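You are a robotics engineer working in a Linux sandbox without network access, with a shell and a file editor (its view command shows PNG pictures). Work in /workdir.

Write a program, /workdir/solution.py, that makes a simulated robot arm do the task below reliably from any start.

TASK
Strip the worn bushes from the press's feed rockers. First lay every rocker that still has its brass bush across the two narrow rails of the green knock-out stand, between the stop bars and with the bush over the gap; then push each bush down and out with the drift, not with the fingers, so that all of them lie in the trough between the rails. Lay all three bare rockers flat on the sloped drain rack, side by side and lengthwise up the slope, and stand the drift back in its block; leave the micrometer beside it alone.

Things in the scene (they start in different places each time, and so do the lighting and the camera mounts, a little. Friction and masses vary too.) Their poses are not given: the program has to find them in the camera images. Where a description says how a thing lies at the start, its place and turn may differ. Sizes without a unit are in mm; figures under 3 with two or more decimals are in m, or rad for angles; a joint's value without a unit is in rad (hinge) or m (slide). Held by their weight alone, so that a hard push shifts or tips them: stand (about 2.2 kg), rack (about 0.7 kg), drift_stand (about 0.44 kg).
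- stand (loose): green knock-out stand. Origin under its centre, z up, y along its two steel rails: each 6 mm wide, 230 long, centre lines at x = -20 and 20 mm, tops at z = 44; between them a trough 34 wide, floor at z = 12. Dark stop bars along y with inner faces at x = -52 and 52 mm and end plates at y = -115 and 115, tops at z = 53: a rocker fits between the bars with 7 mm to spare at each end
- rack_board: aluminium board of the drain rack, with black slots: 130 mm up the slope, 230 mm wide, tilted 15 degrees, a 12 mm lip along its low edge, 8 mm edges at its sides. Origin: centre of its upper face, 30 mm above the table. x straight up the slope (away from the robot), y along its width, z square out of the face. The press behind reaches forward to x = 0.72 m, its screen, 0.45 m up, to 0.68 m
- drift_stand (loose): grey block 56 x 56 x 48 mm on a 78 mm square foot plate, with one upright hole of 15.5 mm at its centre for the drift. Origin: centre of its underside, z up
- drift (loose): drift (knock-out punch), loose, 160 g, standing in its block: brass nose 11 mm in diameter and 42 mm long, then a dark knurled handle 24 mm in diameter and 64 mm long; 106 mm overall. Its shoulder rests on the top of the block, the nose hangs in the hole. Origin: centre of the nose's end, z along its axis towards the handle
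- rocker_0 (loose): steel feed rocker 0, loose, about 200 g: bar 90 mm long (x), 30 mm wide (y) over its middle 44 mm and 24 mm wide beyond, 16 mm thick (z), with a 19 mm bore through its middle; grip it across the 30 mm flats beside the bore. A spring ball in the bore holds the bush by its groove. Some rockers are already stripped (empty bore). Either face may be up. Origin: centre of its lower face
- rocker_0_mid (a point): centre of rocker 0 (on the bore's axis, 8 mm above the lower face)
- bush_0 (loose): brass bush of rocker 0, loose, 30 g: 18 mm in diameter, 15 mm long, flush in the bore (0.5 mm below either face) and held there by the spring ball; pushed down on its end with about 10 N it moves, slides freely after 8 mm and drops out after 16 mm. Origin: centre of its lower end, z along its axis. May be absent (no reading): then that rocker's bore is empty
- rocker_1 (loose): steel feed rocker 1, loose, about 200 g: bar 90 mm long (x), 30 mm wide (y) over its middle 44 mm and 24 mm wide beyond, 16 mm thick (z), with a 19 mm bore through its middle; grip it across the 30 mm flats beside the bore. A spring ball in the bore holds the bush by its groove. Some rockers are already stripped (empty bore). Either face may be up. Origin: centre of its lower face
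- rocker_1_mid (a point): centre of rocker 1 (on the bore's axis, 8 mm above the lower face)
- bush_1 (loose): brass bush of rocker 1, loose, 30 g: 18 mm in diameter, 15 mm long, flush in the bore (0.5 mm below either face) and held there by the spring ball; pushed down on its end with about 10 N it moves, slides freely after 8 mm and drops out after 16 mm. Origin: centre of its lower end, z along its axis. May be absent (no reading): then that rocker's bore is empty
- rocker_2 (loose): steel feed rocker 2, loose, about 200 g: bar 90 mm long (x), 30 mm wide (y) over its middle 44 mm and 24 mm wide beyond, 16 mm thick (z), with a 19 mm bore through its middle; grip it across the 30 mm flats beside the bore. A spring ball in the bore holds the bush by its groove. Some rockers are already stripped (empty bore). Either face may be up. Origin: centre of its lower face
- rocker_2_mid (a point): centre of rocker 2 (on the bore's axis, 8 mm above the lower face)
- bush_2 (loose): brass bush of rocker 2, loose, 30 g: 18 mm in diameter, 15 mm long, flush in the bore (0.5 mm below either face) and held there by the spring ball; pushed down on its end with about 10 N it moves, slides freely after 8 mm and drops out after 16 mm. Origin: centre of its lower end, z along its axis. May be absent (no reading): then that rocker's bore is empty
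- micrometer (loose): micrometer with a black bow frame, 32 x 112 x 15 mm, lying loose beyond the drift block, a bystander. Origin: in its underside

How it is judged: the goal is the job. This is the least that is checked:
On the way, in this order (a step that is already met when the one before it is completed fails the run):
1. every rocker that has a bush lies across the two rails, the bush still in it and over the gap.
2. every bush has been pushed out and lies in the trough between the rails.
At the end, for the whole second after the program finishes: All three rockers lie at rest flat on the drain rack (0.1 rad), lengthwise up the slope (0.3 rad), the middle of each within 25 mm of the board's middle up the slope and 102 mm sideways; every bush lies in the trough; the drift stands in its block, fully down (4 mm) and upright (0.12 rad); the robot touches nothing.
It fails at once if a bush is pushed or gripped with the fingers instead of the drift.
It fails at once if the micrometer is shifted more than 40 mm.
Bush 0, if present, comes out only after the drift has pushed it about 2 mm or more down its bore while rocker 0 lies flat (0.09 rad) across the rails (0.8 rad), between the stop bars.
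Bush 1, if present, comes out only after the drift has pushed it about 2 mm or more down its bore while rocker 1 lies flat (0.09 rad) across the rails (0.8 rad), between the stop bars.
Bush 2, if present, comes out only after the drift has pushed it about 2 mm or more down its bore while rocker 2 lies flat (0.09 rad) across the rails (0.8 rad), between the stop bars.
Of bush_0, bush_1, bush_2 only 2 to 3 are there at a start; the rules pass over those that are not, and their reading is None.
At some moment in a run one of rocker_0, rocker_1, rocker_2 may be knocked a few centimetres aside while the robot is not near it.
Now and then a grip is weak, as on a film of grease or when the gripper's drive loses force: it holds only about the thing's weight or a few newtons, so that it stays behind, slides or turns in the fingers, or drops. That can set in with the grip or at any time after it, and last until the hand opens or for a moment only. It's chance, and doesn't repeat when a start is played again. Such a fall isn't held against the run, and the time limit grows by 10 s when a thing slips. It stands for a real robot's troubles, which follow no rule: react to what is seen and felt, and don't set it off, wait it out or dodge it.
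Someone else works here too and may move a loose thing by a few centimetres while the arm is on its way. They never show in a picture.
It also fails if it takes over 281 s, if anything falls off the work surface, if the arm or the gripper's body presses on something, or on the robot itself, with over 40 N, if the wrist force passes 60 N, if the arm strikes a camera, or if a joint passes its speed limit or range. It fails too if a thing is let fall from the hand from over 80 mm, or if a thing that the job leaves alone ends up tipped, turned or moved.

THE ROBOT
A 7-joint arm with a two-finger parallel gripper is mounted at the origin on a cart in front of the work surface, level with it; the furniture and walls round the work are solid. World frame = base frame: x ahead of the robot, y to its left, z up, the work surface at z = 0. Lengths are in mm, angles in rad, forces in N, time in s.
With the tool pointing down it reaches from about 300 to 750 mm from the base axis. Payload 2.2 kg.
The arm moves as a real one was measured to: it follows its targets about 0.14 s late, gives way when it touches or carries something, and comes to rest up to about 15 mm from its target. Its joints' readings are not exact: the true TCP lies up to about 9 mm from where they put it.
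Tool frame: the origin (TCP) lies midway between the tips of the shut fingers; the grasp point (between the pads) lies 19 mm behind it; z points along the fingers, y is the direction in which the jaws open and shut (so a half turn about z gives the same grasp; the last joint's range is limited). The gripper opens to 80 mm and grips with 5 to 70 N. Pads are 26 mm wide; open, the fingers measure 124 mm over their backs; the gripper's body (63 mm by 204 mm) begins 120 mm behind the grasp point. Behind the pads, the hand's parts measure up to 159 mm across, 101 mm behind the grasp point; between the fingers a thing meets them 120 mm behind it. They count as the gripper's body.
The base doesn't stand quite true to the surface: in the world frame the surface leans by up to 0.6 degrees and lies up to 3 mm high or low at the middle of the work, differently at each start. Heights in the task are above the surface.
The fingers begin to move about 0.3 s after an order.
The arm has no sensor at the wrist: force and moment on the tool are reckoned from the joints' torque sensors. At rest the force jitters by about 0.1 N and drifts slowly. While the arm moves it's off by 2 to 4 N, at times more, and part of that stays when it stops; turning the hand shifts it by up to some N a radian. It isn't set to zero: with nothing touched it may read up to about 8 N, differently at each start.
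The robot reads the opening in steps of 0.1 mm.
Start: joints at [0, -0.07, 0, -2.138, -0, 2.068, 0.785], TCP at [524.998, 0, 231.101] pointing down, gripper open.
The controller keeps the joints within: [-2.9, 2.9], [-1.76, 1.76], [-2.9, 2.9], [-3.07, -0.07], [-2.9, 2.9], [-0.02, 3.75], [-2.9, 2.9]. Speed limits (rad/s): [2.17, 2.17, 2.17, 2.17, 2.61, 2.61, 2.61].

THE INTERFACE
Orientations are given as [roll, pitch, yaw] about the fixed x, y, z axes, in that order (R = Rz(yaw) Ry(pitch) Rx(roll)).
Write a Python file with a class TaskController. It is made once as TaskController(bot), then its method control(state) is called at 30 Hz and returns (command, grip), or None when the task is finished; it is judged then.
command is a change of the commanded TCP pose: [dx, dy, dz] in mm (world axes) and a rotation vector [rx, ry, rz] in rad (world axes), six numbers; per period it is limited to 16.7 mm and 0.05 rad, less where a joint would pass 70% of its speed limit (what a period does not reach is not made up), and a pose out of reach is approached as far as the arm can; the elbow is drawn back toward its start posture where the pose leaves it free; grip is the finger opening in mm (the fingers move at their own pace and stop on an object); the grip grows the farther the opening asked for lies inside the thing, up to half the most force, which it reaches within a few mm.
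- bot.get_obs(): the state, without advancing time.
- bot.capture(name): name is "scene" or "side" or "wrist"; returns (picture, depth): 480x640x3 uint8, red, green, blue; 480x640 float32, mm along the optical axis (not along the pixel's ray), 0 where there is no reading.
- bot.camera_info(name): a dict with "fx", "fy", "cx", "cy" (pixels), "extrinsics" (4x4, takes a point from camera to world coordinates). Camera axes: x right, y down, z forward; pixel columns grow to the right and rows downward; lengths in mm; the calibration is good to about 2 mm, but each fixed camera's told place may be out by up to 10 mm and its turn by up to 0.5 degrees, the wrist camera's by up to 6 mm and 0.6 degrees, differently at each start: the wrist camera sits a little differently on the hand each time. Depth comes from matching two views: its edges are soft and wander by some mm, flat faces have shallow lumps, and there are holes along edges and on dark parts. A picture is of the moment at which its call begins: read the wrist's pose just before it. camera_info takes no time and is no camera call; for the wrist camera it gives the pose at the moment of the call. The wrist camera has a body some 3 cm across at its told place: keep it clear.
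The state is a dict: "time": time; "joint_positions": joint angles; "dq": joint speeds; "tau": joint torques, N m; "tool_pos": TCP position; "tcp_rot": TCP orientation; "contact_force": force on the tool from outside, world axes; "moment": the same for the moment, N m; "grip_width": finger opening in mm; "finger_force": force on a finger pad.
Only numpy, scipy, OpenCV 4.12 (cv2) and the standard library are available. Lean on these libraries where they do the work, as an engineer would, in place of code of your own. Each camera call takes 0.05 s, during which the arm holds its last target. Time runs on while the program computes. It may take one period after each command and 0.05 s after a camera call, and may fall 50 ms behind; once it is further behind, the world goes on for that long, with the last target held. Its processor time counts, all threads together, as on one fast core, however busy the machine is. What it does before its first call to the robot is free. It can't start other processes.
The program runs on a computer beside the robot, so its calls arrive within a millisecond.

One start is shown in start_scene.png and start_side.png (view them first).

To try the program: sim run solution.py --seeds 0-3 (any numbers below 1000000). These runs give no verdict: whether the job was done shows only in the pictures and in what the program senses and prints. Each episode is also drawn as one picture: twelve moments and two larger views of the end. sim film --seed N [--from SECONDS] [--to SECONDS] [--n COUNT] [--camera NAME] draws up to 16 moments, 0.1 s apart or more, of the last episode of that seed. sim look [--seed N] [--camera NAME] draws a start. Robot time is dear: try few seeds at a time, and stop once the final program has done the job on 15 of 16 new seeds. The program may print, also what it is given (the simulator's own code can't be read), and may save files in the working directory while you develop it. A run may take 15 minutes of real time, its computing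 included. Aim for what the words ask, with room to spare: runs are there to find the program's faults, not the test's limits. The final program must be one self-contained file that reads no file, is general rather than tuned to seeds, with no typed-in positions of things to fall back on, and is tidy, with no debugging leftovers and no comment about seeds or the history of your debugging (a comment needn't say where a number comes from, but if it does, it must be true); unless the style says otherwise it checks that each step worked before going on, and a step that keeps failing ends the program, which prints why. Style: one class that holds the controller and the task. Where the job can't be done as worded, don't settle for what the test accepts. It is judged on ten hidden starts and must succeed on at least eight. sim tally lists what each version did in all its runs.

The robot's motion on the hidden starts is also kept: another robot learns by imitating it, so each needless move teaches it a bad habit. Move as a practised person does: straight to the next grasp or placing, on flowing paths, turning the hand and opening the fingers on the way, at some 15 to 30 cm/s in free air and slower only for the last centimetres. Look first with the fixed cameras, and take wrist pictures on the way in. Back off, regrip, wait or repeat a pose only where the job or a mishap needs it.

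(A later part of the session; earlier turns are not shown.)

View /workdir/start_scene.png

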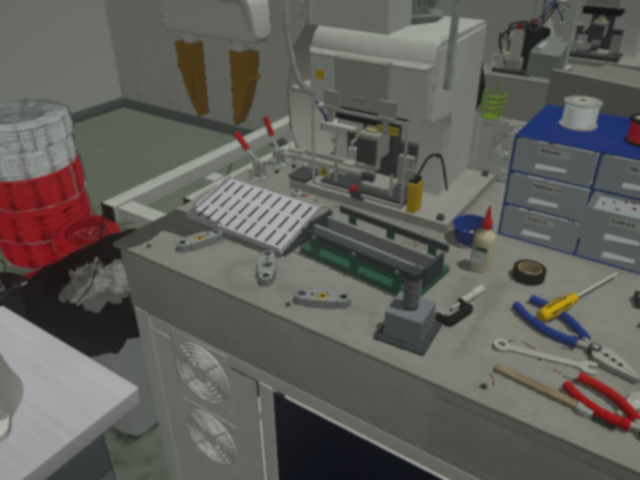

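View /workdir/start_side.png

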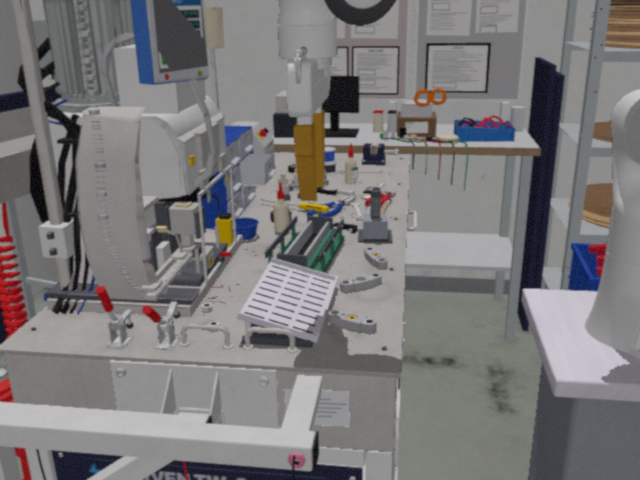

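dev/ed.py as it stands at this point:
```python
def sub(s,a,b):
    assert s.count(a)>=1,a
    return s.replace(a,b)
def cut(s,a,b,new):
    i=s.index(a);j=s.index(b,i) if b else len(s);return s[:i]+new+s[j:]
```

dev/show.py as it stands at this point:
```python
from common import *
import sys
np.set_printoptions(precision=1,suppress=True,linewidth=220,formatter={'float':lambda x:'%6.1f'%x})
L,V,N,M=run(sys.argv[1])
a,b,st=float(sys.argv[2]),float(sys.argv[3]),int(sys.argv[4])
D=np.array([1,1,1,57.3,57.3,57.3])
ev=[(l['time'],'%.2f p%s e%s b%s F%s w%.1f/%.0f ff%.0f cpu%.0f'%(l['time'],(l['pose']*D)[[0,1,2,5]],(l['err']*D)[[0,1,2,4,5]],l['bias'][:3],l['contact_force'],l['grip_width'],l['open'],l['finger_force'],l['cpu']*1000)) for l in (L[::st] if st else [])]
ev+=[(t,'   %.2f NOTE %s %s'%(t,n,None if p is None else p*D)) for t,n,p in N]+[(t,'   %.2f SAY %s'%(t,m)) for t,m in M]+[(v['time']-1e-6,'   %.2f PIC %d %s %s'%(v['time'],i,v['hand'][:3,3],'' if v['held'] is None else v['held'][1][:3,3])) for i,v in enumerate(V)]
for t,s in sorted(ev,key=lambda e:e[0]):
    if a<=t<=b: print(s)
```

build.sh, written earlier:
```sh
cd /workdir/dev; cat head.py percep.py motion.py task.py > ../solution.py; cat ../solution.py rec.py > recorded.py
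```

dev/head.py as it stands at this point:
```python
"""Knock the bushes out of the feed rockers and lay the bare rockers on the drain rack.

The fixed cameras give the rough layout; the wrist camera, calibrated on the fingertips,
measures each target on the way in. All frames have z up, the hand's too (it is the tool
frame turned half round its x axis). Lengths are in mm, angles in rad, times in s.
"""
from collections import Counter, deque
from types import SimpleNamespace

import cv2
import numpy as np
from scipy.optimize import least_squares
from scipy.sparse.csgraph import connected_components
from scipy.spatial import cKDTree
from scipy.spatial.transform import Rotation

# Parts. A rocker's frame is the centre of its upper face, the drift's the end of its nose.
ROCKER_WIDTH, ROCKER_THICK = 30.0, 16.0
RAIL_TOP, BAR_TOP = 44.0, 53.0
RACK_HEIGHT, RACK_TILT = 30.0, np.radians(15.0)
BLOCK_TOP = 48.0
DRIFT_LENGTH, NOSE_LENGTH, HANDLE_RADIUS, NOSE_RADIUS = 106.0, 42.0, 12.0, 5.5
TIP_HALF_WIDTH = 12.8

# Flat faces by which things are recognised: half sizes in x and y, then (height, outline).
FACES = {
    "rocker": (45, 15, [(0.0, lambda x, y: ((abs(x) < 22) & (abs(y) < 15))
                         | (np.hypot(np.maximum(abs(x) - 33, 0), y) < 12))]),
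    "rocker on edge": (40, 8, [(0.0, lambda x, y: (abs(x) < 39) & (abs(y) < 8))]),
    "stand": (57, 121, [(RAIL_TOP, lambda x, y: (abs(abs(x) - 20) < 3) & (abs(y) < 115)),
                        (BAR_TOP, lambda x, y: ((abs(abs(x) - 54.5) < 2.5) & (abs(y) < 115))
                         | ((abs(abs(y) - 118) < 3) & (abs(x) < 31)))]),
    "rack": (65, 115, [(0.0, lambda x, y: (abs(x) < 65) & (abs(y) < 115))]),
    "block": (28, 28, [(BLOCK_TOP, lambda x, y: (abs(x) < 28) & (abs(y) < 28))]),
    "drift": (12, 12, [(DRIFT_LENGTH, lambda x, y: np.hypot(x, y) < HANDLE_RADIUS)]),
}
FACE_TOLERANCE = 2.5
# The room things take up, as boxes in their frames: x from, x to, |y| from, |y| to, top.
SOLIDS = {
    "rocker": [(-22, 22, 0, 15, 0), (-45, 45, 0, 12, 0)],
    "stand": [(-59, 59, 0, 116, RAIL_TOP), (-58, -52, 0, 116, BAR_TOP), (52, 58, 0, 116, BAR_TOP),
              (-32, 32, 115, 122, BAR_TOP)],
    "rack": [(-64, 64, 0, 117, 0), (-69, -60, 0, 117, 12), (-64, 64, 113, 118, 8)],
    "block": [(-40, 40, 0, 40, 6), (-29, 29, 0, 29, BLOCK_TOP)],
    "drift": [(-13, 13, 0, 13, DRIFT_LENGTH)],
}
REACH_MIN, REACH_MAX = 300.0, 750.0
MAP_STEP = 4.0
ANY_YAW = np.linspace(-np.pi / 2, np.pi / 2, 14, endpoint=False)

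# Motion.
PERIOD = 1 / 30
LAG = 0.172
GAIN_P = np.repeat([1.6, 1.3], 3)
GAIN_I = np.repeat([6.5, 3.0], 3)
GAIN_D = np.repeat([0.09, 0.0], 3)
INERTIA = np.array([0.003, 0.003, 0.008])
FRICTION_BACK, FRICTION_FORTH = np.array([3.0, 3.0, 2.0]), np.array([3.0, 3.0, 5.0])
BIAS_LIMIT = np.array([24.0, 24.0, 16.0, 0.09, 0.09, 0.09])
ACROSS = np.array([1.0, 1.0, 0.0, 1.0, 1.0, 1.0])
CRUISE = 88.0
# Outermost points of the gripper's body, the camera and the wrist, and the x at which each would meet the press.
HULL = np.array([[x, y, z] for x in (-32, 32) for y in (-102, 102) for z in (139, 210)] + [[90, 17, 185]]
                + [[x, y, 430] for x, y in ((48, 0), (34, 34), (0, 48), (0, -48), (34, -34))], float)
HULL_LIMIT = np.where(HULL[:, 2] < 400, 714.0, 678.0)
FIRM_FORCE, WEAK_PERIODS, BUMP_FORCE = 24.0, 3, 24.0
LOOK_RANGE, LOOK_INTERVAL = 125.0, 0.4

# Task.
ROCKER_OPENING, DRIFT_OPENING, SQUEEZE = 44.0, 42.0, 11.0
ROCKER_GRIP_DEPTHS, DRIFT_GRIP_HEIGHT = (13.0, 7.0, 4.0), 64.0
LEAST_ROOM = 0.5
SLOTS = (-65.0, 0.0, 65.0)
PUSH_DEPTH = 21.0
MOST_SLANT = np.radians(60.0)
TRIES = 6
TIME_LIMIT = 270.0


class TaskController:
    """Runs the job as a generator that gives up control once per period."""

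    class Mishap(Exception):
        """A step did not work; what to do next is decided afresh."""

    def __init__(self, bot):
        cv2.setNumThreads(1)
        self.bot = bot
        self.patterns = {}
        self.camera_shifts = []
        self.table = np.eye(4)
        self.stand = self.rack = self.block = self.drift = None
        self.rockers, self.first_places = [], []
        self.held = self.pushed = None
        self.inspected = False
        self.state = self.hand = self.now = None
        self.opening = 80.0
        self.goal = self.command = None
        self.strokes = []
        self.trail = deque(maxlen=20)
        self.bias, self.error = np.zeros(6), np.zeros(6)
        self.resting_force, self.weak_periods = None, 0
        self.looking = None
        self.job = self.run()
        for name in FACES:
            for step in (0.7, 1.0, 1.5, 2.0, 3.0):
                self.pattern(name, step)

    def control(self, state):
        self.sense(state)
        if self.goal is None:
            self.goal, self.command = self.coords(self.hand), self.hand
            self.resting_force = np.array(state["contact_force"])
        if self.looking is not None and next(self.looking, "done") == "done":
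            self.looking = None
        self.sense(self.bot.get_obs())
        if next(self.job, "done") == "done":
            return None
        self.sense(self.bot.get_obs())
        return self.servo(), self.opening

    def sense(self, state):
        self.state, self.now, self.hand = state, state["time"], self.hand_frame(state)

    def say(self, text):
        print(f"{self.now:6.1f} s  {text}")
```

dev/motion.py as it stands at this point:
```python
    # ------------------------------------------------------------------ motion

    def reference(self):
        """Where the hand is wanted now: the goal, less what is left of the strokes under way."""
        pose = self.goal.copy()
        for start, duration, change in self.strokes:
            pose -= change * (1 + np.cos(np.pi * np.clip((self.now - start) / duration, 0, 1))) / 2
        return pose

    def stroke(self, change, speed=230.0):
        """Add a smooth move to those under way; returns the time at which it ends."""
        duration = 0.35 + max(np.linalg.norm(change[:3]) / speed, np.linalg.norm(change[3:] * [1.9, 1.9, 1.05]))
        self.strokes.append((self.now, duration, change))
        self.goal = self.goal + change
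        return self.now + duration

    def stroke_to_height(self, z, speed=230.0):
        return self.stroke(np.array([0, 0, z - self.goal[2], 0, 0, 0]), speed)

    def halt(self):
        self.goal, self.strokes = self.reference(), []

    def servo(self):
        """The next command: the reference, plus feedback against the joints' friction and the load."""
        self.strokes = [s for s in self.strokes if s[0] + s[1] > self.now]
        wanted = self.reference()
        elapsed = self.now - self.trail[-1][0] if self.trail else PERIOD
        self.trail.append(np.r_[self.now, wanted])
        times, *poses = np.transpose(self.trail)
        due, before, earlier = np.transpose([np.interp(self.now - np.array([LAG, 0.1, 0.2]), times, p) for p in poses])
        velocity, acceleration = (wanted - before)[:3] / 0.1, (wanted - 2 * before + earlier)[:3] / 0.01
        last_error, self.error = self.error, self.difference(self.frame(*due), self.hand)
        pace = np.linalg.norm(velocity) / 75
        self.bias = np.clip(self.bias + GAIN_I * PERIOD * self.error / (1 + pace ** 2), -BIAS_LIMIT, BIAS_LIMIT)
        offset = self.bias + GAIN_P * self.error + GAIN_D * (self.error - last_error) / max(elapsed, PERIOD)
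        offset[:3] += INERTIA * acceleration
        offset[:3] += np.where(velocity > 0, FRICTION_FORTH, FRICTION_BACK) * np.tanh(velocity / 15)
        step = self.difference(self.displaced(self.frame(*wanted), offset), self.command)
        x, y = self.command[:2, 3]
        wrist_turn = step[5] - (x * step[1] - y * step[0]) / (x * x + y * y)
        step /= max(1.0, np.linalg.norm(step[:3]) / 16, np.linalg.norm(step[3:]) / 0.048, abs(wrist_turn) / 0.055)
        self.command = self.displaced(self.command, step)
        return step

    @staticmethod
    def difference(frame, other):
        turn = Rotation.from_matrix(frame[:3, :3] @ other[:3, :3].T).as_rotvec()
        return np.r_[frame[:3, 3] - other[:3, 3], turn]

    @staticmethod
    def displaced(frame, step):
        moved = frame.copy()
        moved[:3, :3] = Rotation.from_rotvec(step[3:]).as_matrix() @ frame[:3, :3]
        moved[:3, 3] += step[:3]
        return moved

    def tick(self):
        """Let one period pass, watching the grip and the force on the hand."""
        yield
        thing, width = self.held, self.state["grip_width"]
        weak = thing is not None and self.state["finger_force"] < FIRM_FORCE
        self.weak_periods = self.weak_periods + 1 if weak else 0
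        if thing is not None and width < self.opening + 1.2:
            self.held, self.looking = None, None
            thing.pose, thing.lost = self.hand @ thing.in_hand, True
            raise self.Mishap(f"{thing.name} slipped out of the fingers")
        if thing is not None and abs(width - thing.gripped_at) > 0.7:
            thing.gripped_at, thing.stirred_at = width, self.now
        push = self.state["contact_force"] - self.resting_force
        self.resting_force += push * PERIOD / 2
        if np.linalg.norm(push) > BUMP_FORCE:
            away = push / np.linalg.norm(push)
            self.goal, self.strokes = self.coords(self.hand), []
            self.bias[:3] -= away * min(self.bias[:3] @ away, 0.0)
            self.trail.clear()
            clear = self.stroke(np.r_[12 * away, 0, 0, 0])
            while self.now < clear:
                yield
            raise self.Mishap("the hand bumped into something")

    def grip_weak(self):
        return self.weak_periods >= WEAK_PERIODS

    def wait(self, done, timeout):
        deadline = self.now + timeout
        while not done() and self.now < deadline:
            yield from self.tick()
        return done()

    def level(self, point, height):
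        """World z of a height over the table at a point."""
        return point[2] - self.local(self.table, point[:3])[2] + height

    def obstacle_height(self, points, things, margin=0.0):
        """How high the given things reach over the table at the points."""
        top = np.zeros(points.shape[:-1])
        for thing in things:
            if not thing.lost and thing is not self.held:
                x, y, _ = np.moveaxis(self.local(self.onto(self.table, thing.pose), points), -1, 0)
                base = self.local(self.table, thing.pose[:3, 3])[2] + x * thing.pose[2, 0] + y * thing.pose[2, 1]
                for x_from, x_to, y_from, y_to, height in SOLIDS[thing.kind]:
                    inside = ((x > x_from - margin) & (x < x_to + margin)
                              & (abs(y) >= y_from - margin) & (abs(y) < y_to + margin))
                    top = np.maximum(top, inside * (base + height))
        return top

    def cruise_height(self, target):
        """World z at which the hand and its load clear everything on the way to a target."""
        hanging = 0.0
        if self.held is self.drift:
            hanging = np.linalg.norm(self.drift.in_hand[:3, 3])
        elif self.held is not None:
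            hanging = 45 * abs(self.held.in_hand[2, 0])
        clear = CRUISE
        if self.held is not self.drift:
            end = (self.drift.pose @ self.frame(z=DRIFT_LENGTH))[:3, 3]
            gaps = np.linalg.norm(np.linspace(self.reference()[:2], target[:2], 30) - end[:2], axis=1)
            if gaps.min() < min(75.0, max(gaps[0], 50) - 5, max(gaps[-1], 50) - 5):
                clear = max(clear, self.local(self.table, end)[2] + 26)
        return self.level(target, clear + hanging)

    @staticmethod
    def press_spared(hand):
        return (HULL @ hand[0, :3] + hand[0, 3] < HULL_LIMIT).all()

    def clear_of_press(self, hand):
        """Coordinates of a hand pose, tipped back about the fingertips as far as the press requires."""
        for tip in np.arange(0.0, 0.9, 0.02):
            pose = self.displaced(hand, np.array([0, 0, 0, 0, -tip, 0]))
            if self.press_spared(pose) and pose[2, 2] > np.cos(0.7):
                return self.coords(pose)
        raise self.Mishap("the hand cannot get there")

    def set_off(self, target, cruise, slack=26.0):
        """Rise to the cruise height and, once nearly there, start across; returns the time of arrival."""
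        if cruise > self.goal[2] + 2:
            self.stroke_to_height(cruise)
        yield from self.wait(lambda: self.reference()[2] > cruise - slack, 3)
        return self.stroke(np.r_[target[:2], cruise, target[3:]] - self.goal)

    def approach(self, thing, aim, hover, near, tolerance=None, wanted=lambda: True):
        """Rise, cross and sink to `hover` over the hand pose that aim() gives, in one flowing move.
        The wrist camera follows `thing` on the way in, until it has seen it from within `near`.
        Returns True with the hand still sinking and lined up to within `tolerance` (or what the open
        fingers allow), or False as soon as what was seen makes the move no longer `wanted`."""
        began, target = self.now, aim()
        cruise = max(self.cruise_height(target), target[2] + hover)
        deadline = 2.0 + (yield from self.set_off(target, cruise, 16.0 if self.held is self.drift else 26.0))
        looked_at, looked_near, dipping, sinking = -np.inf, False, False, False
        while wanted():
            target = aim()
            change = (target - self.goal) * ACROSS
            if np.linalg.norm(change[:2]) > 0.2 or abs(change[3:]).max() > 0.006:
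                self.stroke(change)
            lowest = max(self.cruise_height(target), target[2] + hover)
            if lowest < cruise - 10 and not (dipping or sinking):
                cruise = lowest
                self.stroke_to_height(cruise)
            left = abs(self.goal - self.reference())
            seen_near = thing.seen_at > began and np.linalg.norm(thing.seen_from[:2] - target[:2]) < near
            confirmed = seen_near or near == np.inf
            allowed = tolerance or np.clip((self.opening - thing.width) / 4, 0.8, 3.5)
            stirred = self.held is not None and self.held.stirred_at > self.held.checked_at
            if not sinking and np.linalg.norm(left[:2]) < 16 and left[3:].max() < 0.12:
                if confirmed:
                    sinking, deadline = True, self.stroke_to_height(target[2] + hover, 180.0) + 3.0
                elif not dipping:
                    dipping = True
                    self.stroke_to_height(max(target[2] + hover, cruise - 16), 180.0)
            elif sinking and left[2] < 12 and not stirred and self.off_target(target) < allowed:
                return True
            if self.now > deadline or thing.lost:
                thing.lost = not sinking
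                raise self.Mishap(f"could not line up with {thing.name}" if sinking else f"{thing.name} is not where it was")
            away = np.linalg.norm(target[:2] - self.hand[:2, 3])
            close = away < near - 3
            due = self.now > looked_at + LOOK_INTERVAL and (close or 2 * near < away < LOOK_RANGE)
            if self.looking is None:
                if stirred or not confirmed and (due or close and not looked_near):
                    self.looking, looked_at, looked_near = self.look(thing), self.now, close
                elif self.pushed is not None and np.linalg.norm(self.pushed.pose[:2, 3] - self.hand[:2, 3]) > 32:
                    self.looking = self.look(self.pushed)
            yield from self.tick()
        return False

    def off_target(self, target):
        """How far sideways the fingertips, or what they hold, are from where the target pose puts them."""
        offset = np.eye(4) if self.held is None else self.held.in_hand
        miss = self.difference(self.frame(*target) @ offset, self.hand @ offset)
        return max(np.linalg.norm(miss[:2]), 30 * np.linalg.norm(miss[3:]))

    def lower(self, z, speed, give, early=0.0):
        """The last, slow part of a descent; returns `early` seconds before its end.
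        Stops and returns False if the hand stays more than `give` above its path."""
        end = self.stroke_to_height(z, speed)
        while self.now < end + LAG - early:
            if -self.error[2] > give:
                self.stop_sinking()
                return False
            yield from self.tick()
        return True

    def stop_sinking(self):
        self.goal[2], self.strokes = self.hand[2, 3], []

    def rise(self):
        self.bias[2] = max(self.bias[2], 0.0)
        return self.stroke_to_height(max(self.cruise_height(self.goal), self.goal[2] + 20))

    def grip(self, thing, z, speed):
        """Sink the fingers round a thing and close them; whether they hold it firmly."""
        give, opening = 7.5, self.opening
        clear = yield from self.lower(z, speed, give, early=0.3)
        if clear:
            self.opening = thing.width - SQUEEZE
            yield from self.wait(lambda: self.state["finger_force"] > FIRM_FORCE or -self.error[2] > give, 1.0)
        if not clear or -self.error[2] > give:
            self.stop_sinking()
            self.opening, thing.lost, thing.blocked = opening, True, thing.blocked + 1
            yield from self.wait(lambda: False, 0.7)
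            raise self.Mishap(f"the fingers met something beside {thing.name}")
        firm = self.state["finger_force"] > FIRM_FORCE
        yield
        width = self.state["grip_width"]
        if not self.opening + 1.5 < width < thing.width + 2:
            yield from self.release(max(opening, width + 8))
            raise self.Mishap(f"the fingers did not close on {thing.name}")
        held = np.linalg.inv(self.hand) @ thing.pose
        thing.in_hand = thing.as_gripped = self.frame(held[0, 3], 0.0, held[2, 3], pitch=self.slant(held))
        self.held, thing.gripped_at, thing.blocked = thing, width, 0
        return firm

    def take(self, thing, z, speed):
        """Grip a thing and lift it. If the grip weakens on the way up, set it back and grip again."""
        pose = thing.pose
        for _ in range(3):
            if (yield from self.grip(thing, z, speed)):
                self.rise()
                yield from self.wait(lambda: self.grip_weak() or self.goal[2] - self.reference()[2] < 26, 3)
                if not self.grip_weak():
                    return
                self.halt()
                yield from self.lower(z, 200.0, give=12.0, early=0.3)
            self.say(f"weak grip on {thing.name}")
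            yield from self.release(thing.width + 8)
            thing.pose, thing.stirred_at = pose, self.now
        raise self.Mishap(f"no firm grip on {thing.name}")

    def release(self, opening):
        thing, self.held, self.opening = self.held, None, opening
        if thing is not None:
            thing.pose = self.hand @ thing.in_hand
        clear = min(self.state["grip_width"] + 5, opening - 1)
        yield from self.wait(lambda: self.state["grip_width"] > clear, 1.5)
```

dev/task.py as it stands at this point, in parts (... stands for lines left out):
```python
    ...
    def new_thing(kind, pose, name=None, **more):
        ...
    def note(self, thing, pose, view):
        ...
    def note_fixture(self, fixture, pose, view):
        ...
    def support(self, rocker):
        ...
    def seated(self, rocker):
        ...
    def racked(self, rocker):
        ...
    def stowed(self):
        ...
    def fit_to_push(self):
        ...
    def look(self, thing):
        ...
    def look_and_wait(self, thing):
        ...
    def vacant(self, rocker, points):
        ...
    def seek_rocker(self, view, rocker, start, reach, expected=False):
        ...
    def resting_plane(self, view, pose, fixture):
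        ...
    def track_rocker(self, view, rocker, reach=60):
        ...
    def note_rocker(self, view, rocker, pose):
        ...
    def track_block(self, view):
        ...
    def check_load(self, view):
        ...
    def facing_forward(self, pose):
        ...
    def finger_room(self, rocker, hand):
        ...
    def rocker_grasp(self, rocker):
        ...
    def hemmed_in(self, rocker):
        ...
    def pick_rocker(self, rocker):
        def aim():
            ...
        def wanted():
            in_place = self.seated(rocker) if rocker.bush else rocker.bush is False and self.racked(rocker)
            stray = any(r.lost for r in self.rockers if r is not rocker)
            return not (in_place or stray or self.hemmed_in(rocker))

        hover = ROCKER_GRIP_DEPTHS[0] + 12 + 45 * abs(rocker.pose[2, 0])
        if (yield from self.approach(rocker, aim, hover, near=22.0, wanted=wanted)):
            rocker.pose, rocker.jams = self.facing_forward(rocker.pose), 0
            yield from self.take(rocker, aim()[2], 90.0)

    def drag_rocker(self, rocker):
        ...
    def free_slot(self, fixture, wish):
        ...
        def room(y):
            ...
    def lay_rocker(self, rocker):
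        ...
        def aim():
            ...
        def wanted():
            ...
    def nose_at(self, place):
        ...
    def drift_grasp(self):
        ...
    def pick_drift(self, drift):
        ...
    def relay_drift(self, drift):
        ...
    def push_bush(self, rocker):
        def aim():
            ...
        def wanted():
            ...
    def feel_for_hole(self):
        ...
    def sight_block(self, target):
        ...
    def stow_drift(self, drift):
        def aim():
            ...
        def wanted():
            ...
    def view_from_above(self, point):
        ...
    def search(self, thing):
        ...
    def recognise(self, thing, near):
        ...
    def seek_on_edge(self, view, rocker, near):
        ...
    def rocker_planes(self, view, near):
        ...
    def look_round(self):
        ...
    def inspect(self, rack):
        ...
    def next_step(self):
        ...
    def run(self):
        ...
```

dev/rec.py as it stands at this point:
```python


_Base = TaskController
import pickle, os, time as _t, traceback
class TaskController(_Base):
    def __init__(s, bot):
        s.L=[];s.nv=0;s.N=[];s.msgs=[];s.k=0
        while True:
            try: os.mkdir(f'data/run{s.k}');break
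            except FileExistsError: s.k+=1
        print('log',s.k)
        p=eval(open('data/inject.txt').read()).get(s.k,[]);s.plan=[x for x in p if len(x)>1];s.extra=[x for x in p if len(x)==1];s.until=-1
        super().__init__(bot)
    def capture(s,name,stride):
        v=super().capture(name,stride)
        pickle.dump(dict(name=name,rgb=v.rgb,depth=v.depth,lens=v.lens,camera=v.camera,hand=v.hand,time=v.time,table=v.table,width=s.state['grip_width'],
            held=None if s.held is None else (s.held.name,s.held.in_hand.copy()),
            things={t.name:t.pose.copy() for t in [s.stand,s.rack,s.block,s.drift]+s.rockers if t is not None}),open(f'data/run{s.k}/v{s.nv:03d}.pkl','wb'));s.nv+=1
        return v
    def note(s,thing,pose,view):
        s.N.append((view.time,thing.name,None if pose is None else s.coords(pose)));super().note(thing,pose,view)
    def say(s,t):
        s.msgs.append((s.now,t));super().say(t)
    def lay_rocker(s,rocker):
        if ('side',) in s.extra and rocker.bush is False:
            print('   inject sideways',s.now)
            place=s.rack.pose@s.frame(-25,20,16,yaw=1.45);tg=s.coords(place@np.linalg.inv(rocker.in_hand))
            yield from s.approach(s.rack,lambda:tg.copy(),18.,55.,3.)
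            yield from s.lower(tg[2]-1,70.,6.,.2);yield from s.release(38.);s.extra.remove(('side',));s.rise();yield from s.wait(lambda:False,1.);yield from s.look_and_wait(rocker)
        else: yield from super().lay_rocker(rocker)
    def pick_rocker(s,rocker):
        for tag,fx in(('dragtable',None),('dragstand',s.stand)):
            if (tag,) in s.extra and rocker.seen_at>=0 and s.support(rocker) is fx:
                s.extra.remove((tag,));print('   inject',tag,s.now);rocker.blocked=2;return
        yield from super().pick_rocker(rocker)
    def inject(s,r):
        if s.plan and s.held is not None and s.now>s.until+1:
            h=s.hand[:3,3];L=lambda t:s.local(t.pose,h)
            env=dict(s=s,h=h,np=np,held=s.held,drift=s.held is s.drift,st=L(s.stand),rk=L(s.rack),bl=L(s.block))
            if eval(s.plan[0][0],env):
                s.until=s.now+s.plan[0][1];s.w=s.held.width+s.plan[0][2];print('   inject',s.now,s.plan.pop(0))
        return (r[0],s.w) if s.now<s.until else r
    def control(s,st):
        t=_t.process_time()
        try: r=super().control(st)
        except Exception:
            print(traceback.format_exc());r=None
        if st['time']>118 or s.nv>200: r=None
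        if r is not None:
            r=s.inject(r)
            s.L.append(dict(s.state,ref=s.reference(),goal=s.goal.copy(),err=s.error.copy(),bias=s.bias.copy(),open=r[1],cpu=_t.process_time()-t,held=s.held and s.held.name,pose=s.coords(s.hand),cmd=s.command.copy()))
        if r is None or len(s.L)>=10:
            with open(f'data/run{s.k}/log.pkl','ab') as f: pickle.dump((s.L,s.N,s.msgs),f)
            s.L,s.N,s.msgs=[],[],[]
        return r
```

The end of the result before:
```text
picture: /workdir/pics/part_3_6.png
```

```bash
cd /workdir/dev; cat > e13.py <<'EOF'
from ed import *
h=open('head.py').read()
h=sub(h,"FIRM_FORCE, WEAK_PERIODS, BUMP_FORCE = 24.0, 3, 24.0\n","""BUMP_FORCE = 24.0
# Grips: how far inside a thing the fingers are ordered, and the least pad force of a sound grip.
FULL_GRIP, GENTLE_GRIP = (11.0, 24.0), (4.0, 6.0)
WEAK_PERIODS = 3
""")
h=sub(h,"ROCKER_OPENING, DRIFT_OPENING, SQUEEZE = 44.0, 42.0, 11.0","ROCKER_OPENING, DRIFT_OPENING = 44.0, 42.0")
h=sub(h,"TRIES = 6","TRIES = 8")
h=sub(h,"self.resting_force, self.weak_periods = None, 0","self.resting_force, self.sound_force, self.weak_periods = None, 0.0, 0")
open('head.py','w').write(h)
m=open('motion.py').read()
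m=sub(m,"FIRM_FORCE","self.sound_force")
m=sub(m,"if thing is not None and width < self.opening + 1.2:","if thing is not None and self.fingers_empty():")
m=sub(m,"    def grip_weak(self):","""    def fingers_empty(self):
        return self.state["finger_force"] < 1 and self.state["grip_width"] < self.opening + 1.2

    def grip_weak(self):""")
m=cut(m,"    def grip(self, thing, z, speed):","        held = np.linalg.inv(self.hand)",'''    def grip(self, thing, z, speed, squeeze):
        """Sink the fingers round a thing and close them; whether the grip is sound."""
        def sound():
            return self.state["finger_force"] > self.sound_force

        give, opening = 7.5, self.opening
        clear = yield from self.lower(z, speed, give, early=0.3)
        if clear:
            self.opening = thing.width - squeeze
            yield from self.wait(lambda: sound() or -self.error[2] > give, 1.0)
        if not clear or -self.error[2] > give:
            self.stop_sinking()
            self.opening, thing.lost, thing.blocked = opening, True, thing.blocked + 1
            yield from self.wait(lambda: False, 0.7)
            raise self.Mishap(f"the fingers met something beside {thing.name}")
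        yield
        width = self.state["grip_width"]
        if self.fingers_empty() or width > thing.width + 2:
            yield from self.release(max(opening, width + 8))
            raise self.Mishap(f"the fingers did not close on {thing.name}")
''')
m=sub(m,"        return firm\n","        return sound()\n")
m=sub(m,"def take(self, thing, z, speed):","def take(self, thing, z, speed, manner=FULL_GRIP):")
m=sub(m,"        pose = thing.pose\n","        pose, (squeeze, self.sound_force) = thing.pose, manner\n")
m=sub(m,"self.grip(thing, z, speed))","self.grip(thing, z, speed, squeeze))")
m=sub(m,"no firm grip","no sound grip")
open('motion.py','w').write(m)
t=open('task.py').read()
t=sub(t,"""            yield from self.take(rocker, aim()[2], 90.0)
""","""            target = aim()
            shallow = -self.local(rocker.pose, target[:3])[2] < ROCKER_GRIP_DEPTHS[0] - 3
            yield from self.take(rocker, target[2], 90.0, GENTLE_GRIP if shallow else FULL_GRIP)
""")
open('task.py','w').write(t)
r=open('rec.py').read()
r=sub(r,"    def inject(s,r):\n","""    def has_bush(s,v,p):
        b=super().has_bush(v,p)
        return False if b and ('quick',) in s.extra else b
    def next_step(s):
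        if ('quick',) in s.extra and (any(s.racked(r) for r in s.rockers) or s.now>35): return None
        if ('quick',) in s.extra and s.held is None and s.support(s.rockers[0]) is s.rack and not s.rockers[0].lost: return s.pick_rocker,s.rockers[0]
        return super().next_step()
    def inject(s,r):
""")
open('rec.py','w').write(r)
EOF
python3 e13.py; sh build.sh
echo "{13:[('side',),('quick',)]}" > ../data/inject.txt; cd ..; sim run dev/recorded.py --seeds 6; cd dev; python3 show.py 13 8 20 4|cut -c1-170
```

```text
seed 6: ran (16.25 s, 0.15 s of it while the program computed)
  peaks (forces smoothed over 0.04 s; joint_speed as a share of its limit): {'wrist_N': 5.96, 'joint_speed': 0.7}
  printed:
    log 13
       inject sideways 3.3833
      10.2 s  weak grip on rocker A
      14.9 s  rocker A lies on the rack
      14.9 s  done: all bushes are out, the rockers lie on the rack and the drift stands in its block
seed 6 drawn, picture: /workdir/pics/film_30_6.png
1 run
8.07 p[ 582.4 -248.6   91.0   81.3] e[   0.4   -0.0    1.1    0.2   -0.2] b[   1.2  -20.3    5.5] F[  -6.9    0.1   -0.6] w38.0/37 ff0 cpu28
8.20 p[ 577.9 -248.2   90.9   81.7] e[   0.2   -0.4    1.2   -0.0    0.5] b[   1.6  -20.3    6.0] F[  -6.1   -0.2    0.1] w38.0/37 ff0 cpu29
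   8.33 PIC 9 [ 567.6 -248.5   89.8] 
   8.33 NOTE the rack [ 605.8 -269.2   33.8   -0.6  -14.7   -1.7]
   8.33 NOTE rocker A [ 553.8 -248.4   36.6  -14.7    0.6   88.1]
8.38 p[ 562.5 -249.4   88.4   84.8] e[  -0.1    0.9    2.3   -0.1    0.7] b[   1.3  -20.4    6.6] F[  -6.8   -1.1   -0.8] w36.7/37 ff0 cpu79
8.52 p[ 553.4 -249.1   84.2   86.2] e[   2.1    0.7    0.2   -0.1    0.7] b[   2.1  -19.7    7.3] F[  -7.1   -0.3    0.8] w36.6/37 ff0 cpu31
8.65 p[ 552.4 -246.7   80.6   87.1] e[   2.3   -1.7   -3.1   -0.1    0.1] b[   3.4  -20.3    6.1] F[  -6.8    1.3   -0.6] w36.6/37 ff0 cpu29
8.78 p[ 551.9 -247.8   73.2   87.3] e[   2.8   -0.7   -2.5   -0.1    0.2] b[   4.7  -20.9    4.5] F[  -7.5   -0.3    0.3] w36.6/37 ff0 cpu27
8.92 p[ 551.5 -247.6   63.6   87.7] e[   3.2   -0.9   -0.9   -0.3    0.3] b[   7.0  -21.4    3.6] F[  -7.1   -0.7   -1.6] w36.6/37 ff0 cpu25
9.05 p[ 551.8 -247.7   59.4   88.0] e[   3.0   -0.8   -1.3   -0.3    0.1] b[   9.7  -22.2    2.6] F[  -6.1    0.8   -1.1] w36.6/37 ff0 cpu26
9.18 p[ 552.2 -248.1   58.7   88.0] e[   2.6   -0.4   -0.7   -0.2    0.1] b[  12.1  -22.6    1.9] F[  -6.7   -0.9   -1.5] w36.6/37 ff0 cpu28
9.32 p[ 553.5 -248.2   59.0   88.0] e[   1.3   -0.3   -1.0   -0.1    0.0] b[  13.6  -22.9    1.1] F[  -5.8   -2.4   -1.1] w36.6/37 ff0 cpu2
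9.45 p[ 553.7 -248.2   58.0   88.0] e[   1.1   -0.3    0.0   -0.1    0.0] b[  14.5  -23.2    0.6] F[  -5.8   -3.6   -1.4] w36.6/37 ff0 cpu2
9.58 p[ 554.0 -248.4   54.6   88.0] e[   0.8   -0.1    0.9   -0.1    0.0] b[  15.1  -23.3    1.1] F[  -4.8   -0.8   -0.5] w36.6/37 ff0 cpu3
9.72 p[ 554.1 -248.2   48.9   88.0] e[   0.7   -0.3   -0.2   -0.1    0.0] b[  15.5  -23.4    1.2] F[  -6.5   -0.8   -1.1] w36.6/37 ff0 cpu3
9.85 p[ 554.0 -248.3   40.9   88.1] e[   0.8   -0.2   -0.4   -0.1    0.0] b[  15.9  -23.6    0.9] F[  -6.9   -0.3   -1.4] w36.6/26 ff0 cpu2
9.98 p[ 554.5 -248.4   34.3   88.0] e[   0.3   -0.1    0.0   -0.2    0.0] b[  16.4  -23.6    0.9] F[  -6.5    1.1   -1.3] w36.6/26 ff0 cpu3
10.12 p[ 555.0 -248.6   32.7   88.1] e[  -0.2    0.1    0.1   -0.1    0.0] b[  16.4  -23.6    0.9] F[  -7.5    2.2    0.3] w36.6/26 ff0 cpu3
10.25 p[ 556.2 -249.3   33.5   88.0] e[  -1.4    0.8   -0.7    0.1    0.0] b[  16.0  -23.2    0.8] F[  -6.8   -0.7   -0.0] w28.3/38 ff6 cpu2
   10.25 SAY weak grip on rocker A
10.38 p[ 556.4 -249.1   33.4   88.1] e[  -1.6    0.6   -0.7    0.1    0.0] b[  14.5  -22.7    0.2] F[  -8.1   -0.1    1.1] w26.9/38 ff35 cpu3
10.52 p[ 556.4 -249.2   33.4   88.0] e[  -1.6    0.7   -0.7    0.1    0.0] b[  13.1  -22.1   -0.4] F[  -8.2   -0.2    1.1] w26.9/38 ff35 cpu3
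10.65 p[ 556.8 -249.2   33.6   88.0] e[  -2.0    0.7   -0.9    0.2    0.0] b[  11.6  -21.6   -1.0] F[  -7.2   -1.0    3.0] w33.0/38 ff1 cpu2
10.78 p[ 557.1 -249.2   33.8   88.0] e[  -2.4    0.7   -1.1    0.3    0.0] b[   9.6  -21.0   -1.9] F[  -8.7   -0.4    2.3] w37.7/38 ff1 cpu4
10.92 p[ 555.2 -249.0   32.3   88.0] e[  -0.4    0.5    0.5    0.1    0.1] b[   8.5  -20.4   -2.1] F[  -8.3   -1.8   -0.9] w38.0/26 ff0 cpu2
11.05 p[ 555.0 -248.5   31.9   88.0] e[  -0.2    0.1    0.8    0.0    0.1] b[   8.4  -20.2   -1.4] F[  -8.3   -1.6   -1.2] w38.0/26 ff0 cpu2
11.18 p[ 555.0 -248.4   31.9   88.0] e[  -0.2   -0.1    0.8    0.0    0.0] b[   8.2  -20.3   -0.7] F[  -7.7   -1.8   -1.2] w38.0/26 ff0 cpu3
11.32 p[ 554.8 -248.6   31.8   88.0] e[  -0.0    0.1    0.9    0.0    0.1] b[   8.1  -20.2   -0.0] F[  -9.2   -1.3   -0.8] w31.8/26 ff7 cpu3
11.45 p[ 555.9 -248.2   32.8   88.1] e[  -1.1   -0.3   -0.0    0.2   -0.0] b[   7.3  -20.2   -0.1] F[  -4.5   -0.5   -0.4] w27.0/26 ff37 cpu2
11.58 p[ 555.4 -248.1   33.9   88.1] e[  -0.6   -0.4    0.4    0.1   -0.0] b[   6.9  -20.3   -0.1] F[  -5.0   -1.3   -4.5] w27.0/26 ff35 cpu3
   11.72 PIC 10 [ 554.5 -246.9   41.8] [   0.1    0.0    4.8]
   11.72 NOTE the rack [ 605.3 -267.1   33.9   -0.7  -14.7   -1.5]
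11.77 p[ 555.0 -247.1   48.3   88.3] e[  -0.2   -1.4    5.1   -0.1   -0.2] b[   6.9  -20.5    0.5] F[  -5.4    0.2   -4.6] w27.0/26 ff35 cpu58
11.90 p[ 556.3 -248.5   69.7   88.2] e[  -1.4   -0.0    3.5    0.2   -0.3] b[   6.5  -20.6    1.7] F[  -8.0    0.1   -2.5] w27.0/26 ff35 cpu8
12.03 p[ 554.5 -248.6   85.8   86.7] e[   0.7   -0.1    2.4    0.2   -0.2] b[   6.5  -20.6    3.7] F[  -6.8    0.3   -2.2] w27.0/26 ff35 cpu7
12.17 p[ 553.6 -247.7   90.1   83.7] e[   1.9   -0.6    1.7    0.1   -0.2] b[   7.8  -20.9    5.4] F[  -7.1   -1.4   -4.4] w27.0/26 ff35 cpu8
12.30 p[ 554.2 -247.4   92.3   79.2] e[   2.6   -1.2   -0.5   -0.0   -0.2] b[   9.8  -21.8    5.9] F[  -8.0   -0.2   -3.1] w27.0/26 ff35 cpu5
12.43 p[ 557.7 -249.4   93.6   73.2] e[   1.7   -0.5   -1.8    0.2   -0.2] b[  11.4  -22.3    4.6] F[  -4.7    1.4   -1.9] w27.0/26 ff35 cpu5
12.57 p[ 560.6 -250.5   91.4   66.0] e[   1.7   -1.0    0.4   -0.1   -0.3] b[  12.7  -22.9    4.3] F[  -6.5    2.2   -3.1] w27.0/26 ff35 cpu4
12.70 p[ 565.9 -253.6   91.9   58.1] e[  -0.2    0.3   -0.1   -0.0   -0.3] b[  13.1  -23.2    4.5] F[  -4.8    1.2   -2.0] w27.0/26 ff35 cpu5
12.83 p[ 568.1 -256.3   91.5   49.7] e[   1.2    1.1    0.3   -0.2   -0.5] b[  13.4  -22.5    4.5] F[  -4.3    3.3   -3.9] w27.0/26 ff35 cpu5
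12.97 p[ 572.6 -258.0   91.9   40.9] e[   0.3    0.8   -0.1   -0.3   -0.5] b[  14.2  -21.8    4.6] F[  -3.6    3.5   -2.4] w27.0/26 ff35 cpu6
13.10 p[ 576.4 -260.7   91.4   32.2] e[   0.1    1.5    0.4   -0.1   -0.5] b[  13.9  -20.9    4.6] F[  -4.2    1.1   -2.1] w27.0/26 ff35 cpu5
13.23 p[ 578.8 -261.7   91.1   23.9] e[   1.1    0.7    0.7   -0.4   -0.4] b[  14.8  -19.9    5.2] F[  -1.0    1.3    0.0] w27.0/26 ff35 cpu5
13.37 p[ 583.5 -262.2   92.3   16.5] e[  -0.4   -0.5   -0.5   -0.3   -0.6] b[  14.9  -20.2    5.1] F[  -3.5    3.5   -1.7] w27.0/26 ff35 cpu5
13.50 p[ 587.1 -265.8   92.2   10.0] e[  -1.3    1.7   -0.4   -0.2   -0.5] b[  14.1  -19.4    4.7] F[  -1.5    1.4   -2.6] w27.0/26 ff35 cpu6
13.63 p[ 589.7 -265.4   90.8    4.8] e[  -1.9    0.1    1.0   -0.1   -0.4] b[  12.9  -18.7    4.9] F[  -0.0    1.8   -0.3] w27.0/26 ff35 cpu6
13.77 p[ 589.6 -265.9   85.8    1.2] e[  -0.2   -0.1    1.6   -0.1   -0.4] b[  12.5  -18.8    5.6] F[  -1.8    2.0   -0.2] w27.0/26 ff35 cpu7
13.90 p[ 589.4 -267.0   76.9   -0.9] e[   0.8    0.4   -0.8   -0.2   -0.3] b[  12.7  -18.7    5.6] F[   0.1    0.6   -1.2] w27.0/26 ff35 cpu4
14.03 p[ 589.7 -266.0   64.2   -1.5] e[   0.6   -0.7    0.2   -0.2   -0.1] b[  13.1  -18.8    5.4] F[  -1.1    1.3   -1.3] w27.0/26 ff35 cpu3
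14.17 p[ 589.5 -265.5   54.6   -1.5] e[   0.8   -1.1    1.3   -0.3    0.0] b[  13.6  -19.5    6.0] F[  -0.4    1.9   -1.0] w27.0/26 ff35 cpu2
14.30 p[ 590.6 -265.4   49.6   -1.8] e[  -0.2   -1.2    0.3   -0.1    0.2] b[  13.7  -20.2    6.6] F[   0.0    2.6    0.5] w27.0/26 ff35 cpu3
14.43 p[ 590.2 -265.9   44.7   -1.9] e[   0.1   -0.7   -0.6   -0.1    0.4] b[  13.6  -21.0    6.2] F[  -0.2    2.9   -0.8] w27.0/44 ff35 cpu2
14.57 p[ 590.5 -266.3   42.2   -2.0] e[  -0.2   -0.4   -1.0   -0.0    0.5] b[  13.7  -21.4    5.7] F[  -1.3    1.2    1.4] w27.0/44 ff35 cpu3
14.70 p[ 591.1 -266.1   42.4   -2.0] e[  -0.7   -0.5   -1.2    0.1    0.5] b[  13.2  -21.8    4.6] F[  -1.3    1.1    1.5] w27.0/44 ff35 cpu2
   14.83 PIC 11 [ 591.7 -266.3   42.7] 
   14.83 NOTE the rack [ 605.9 -270.9   33.9   -0.2  -14.7   -1.5]
   14.83 NOTE rocker A [ 588.2 -266.1   45.9   -0.3  -14.7   -1.4]
14.88 p[ 592.2 -266.4   42.9   -2.1] e[  -1.8   -0.2   -1.7    0.3    0.5] b[  12.3  -22.2    3.5] F[  -0.6    2.7    3.3] w40.8/44 ff0 cpu38
   14.95 SAY rocker A lies on the rack
   14.95 SAY done: all bushes are out, the rockers lie on the rack and the drift stands in its block
```

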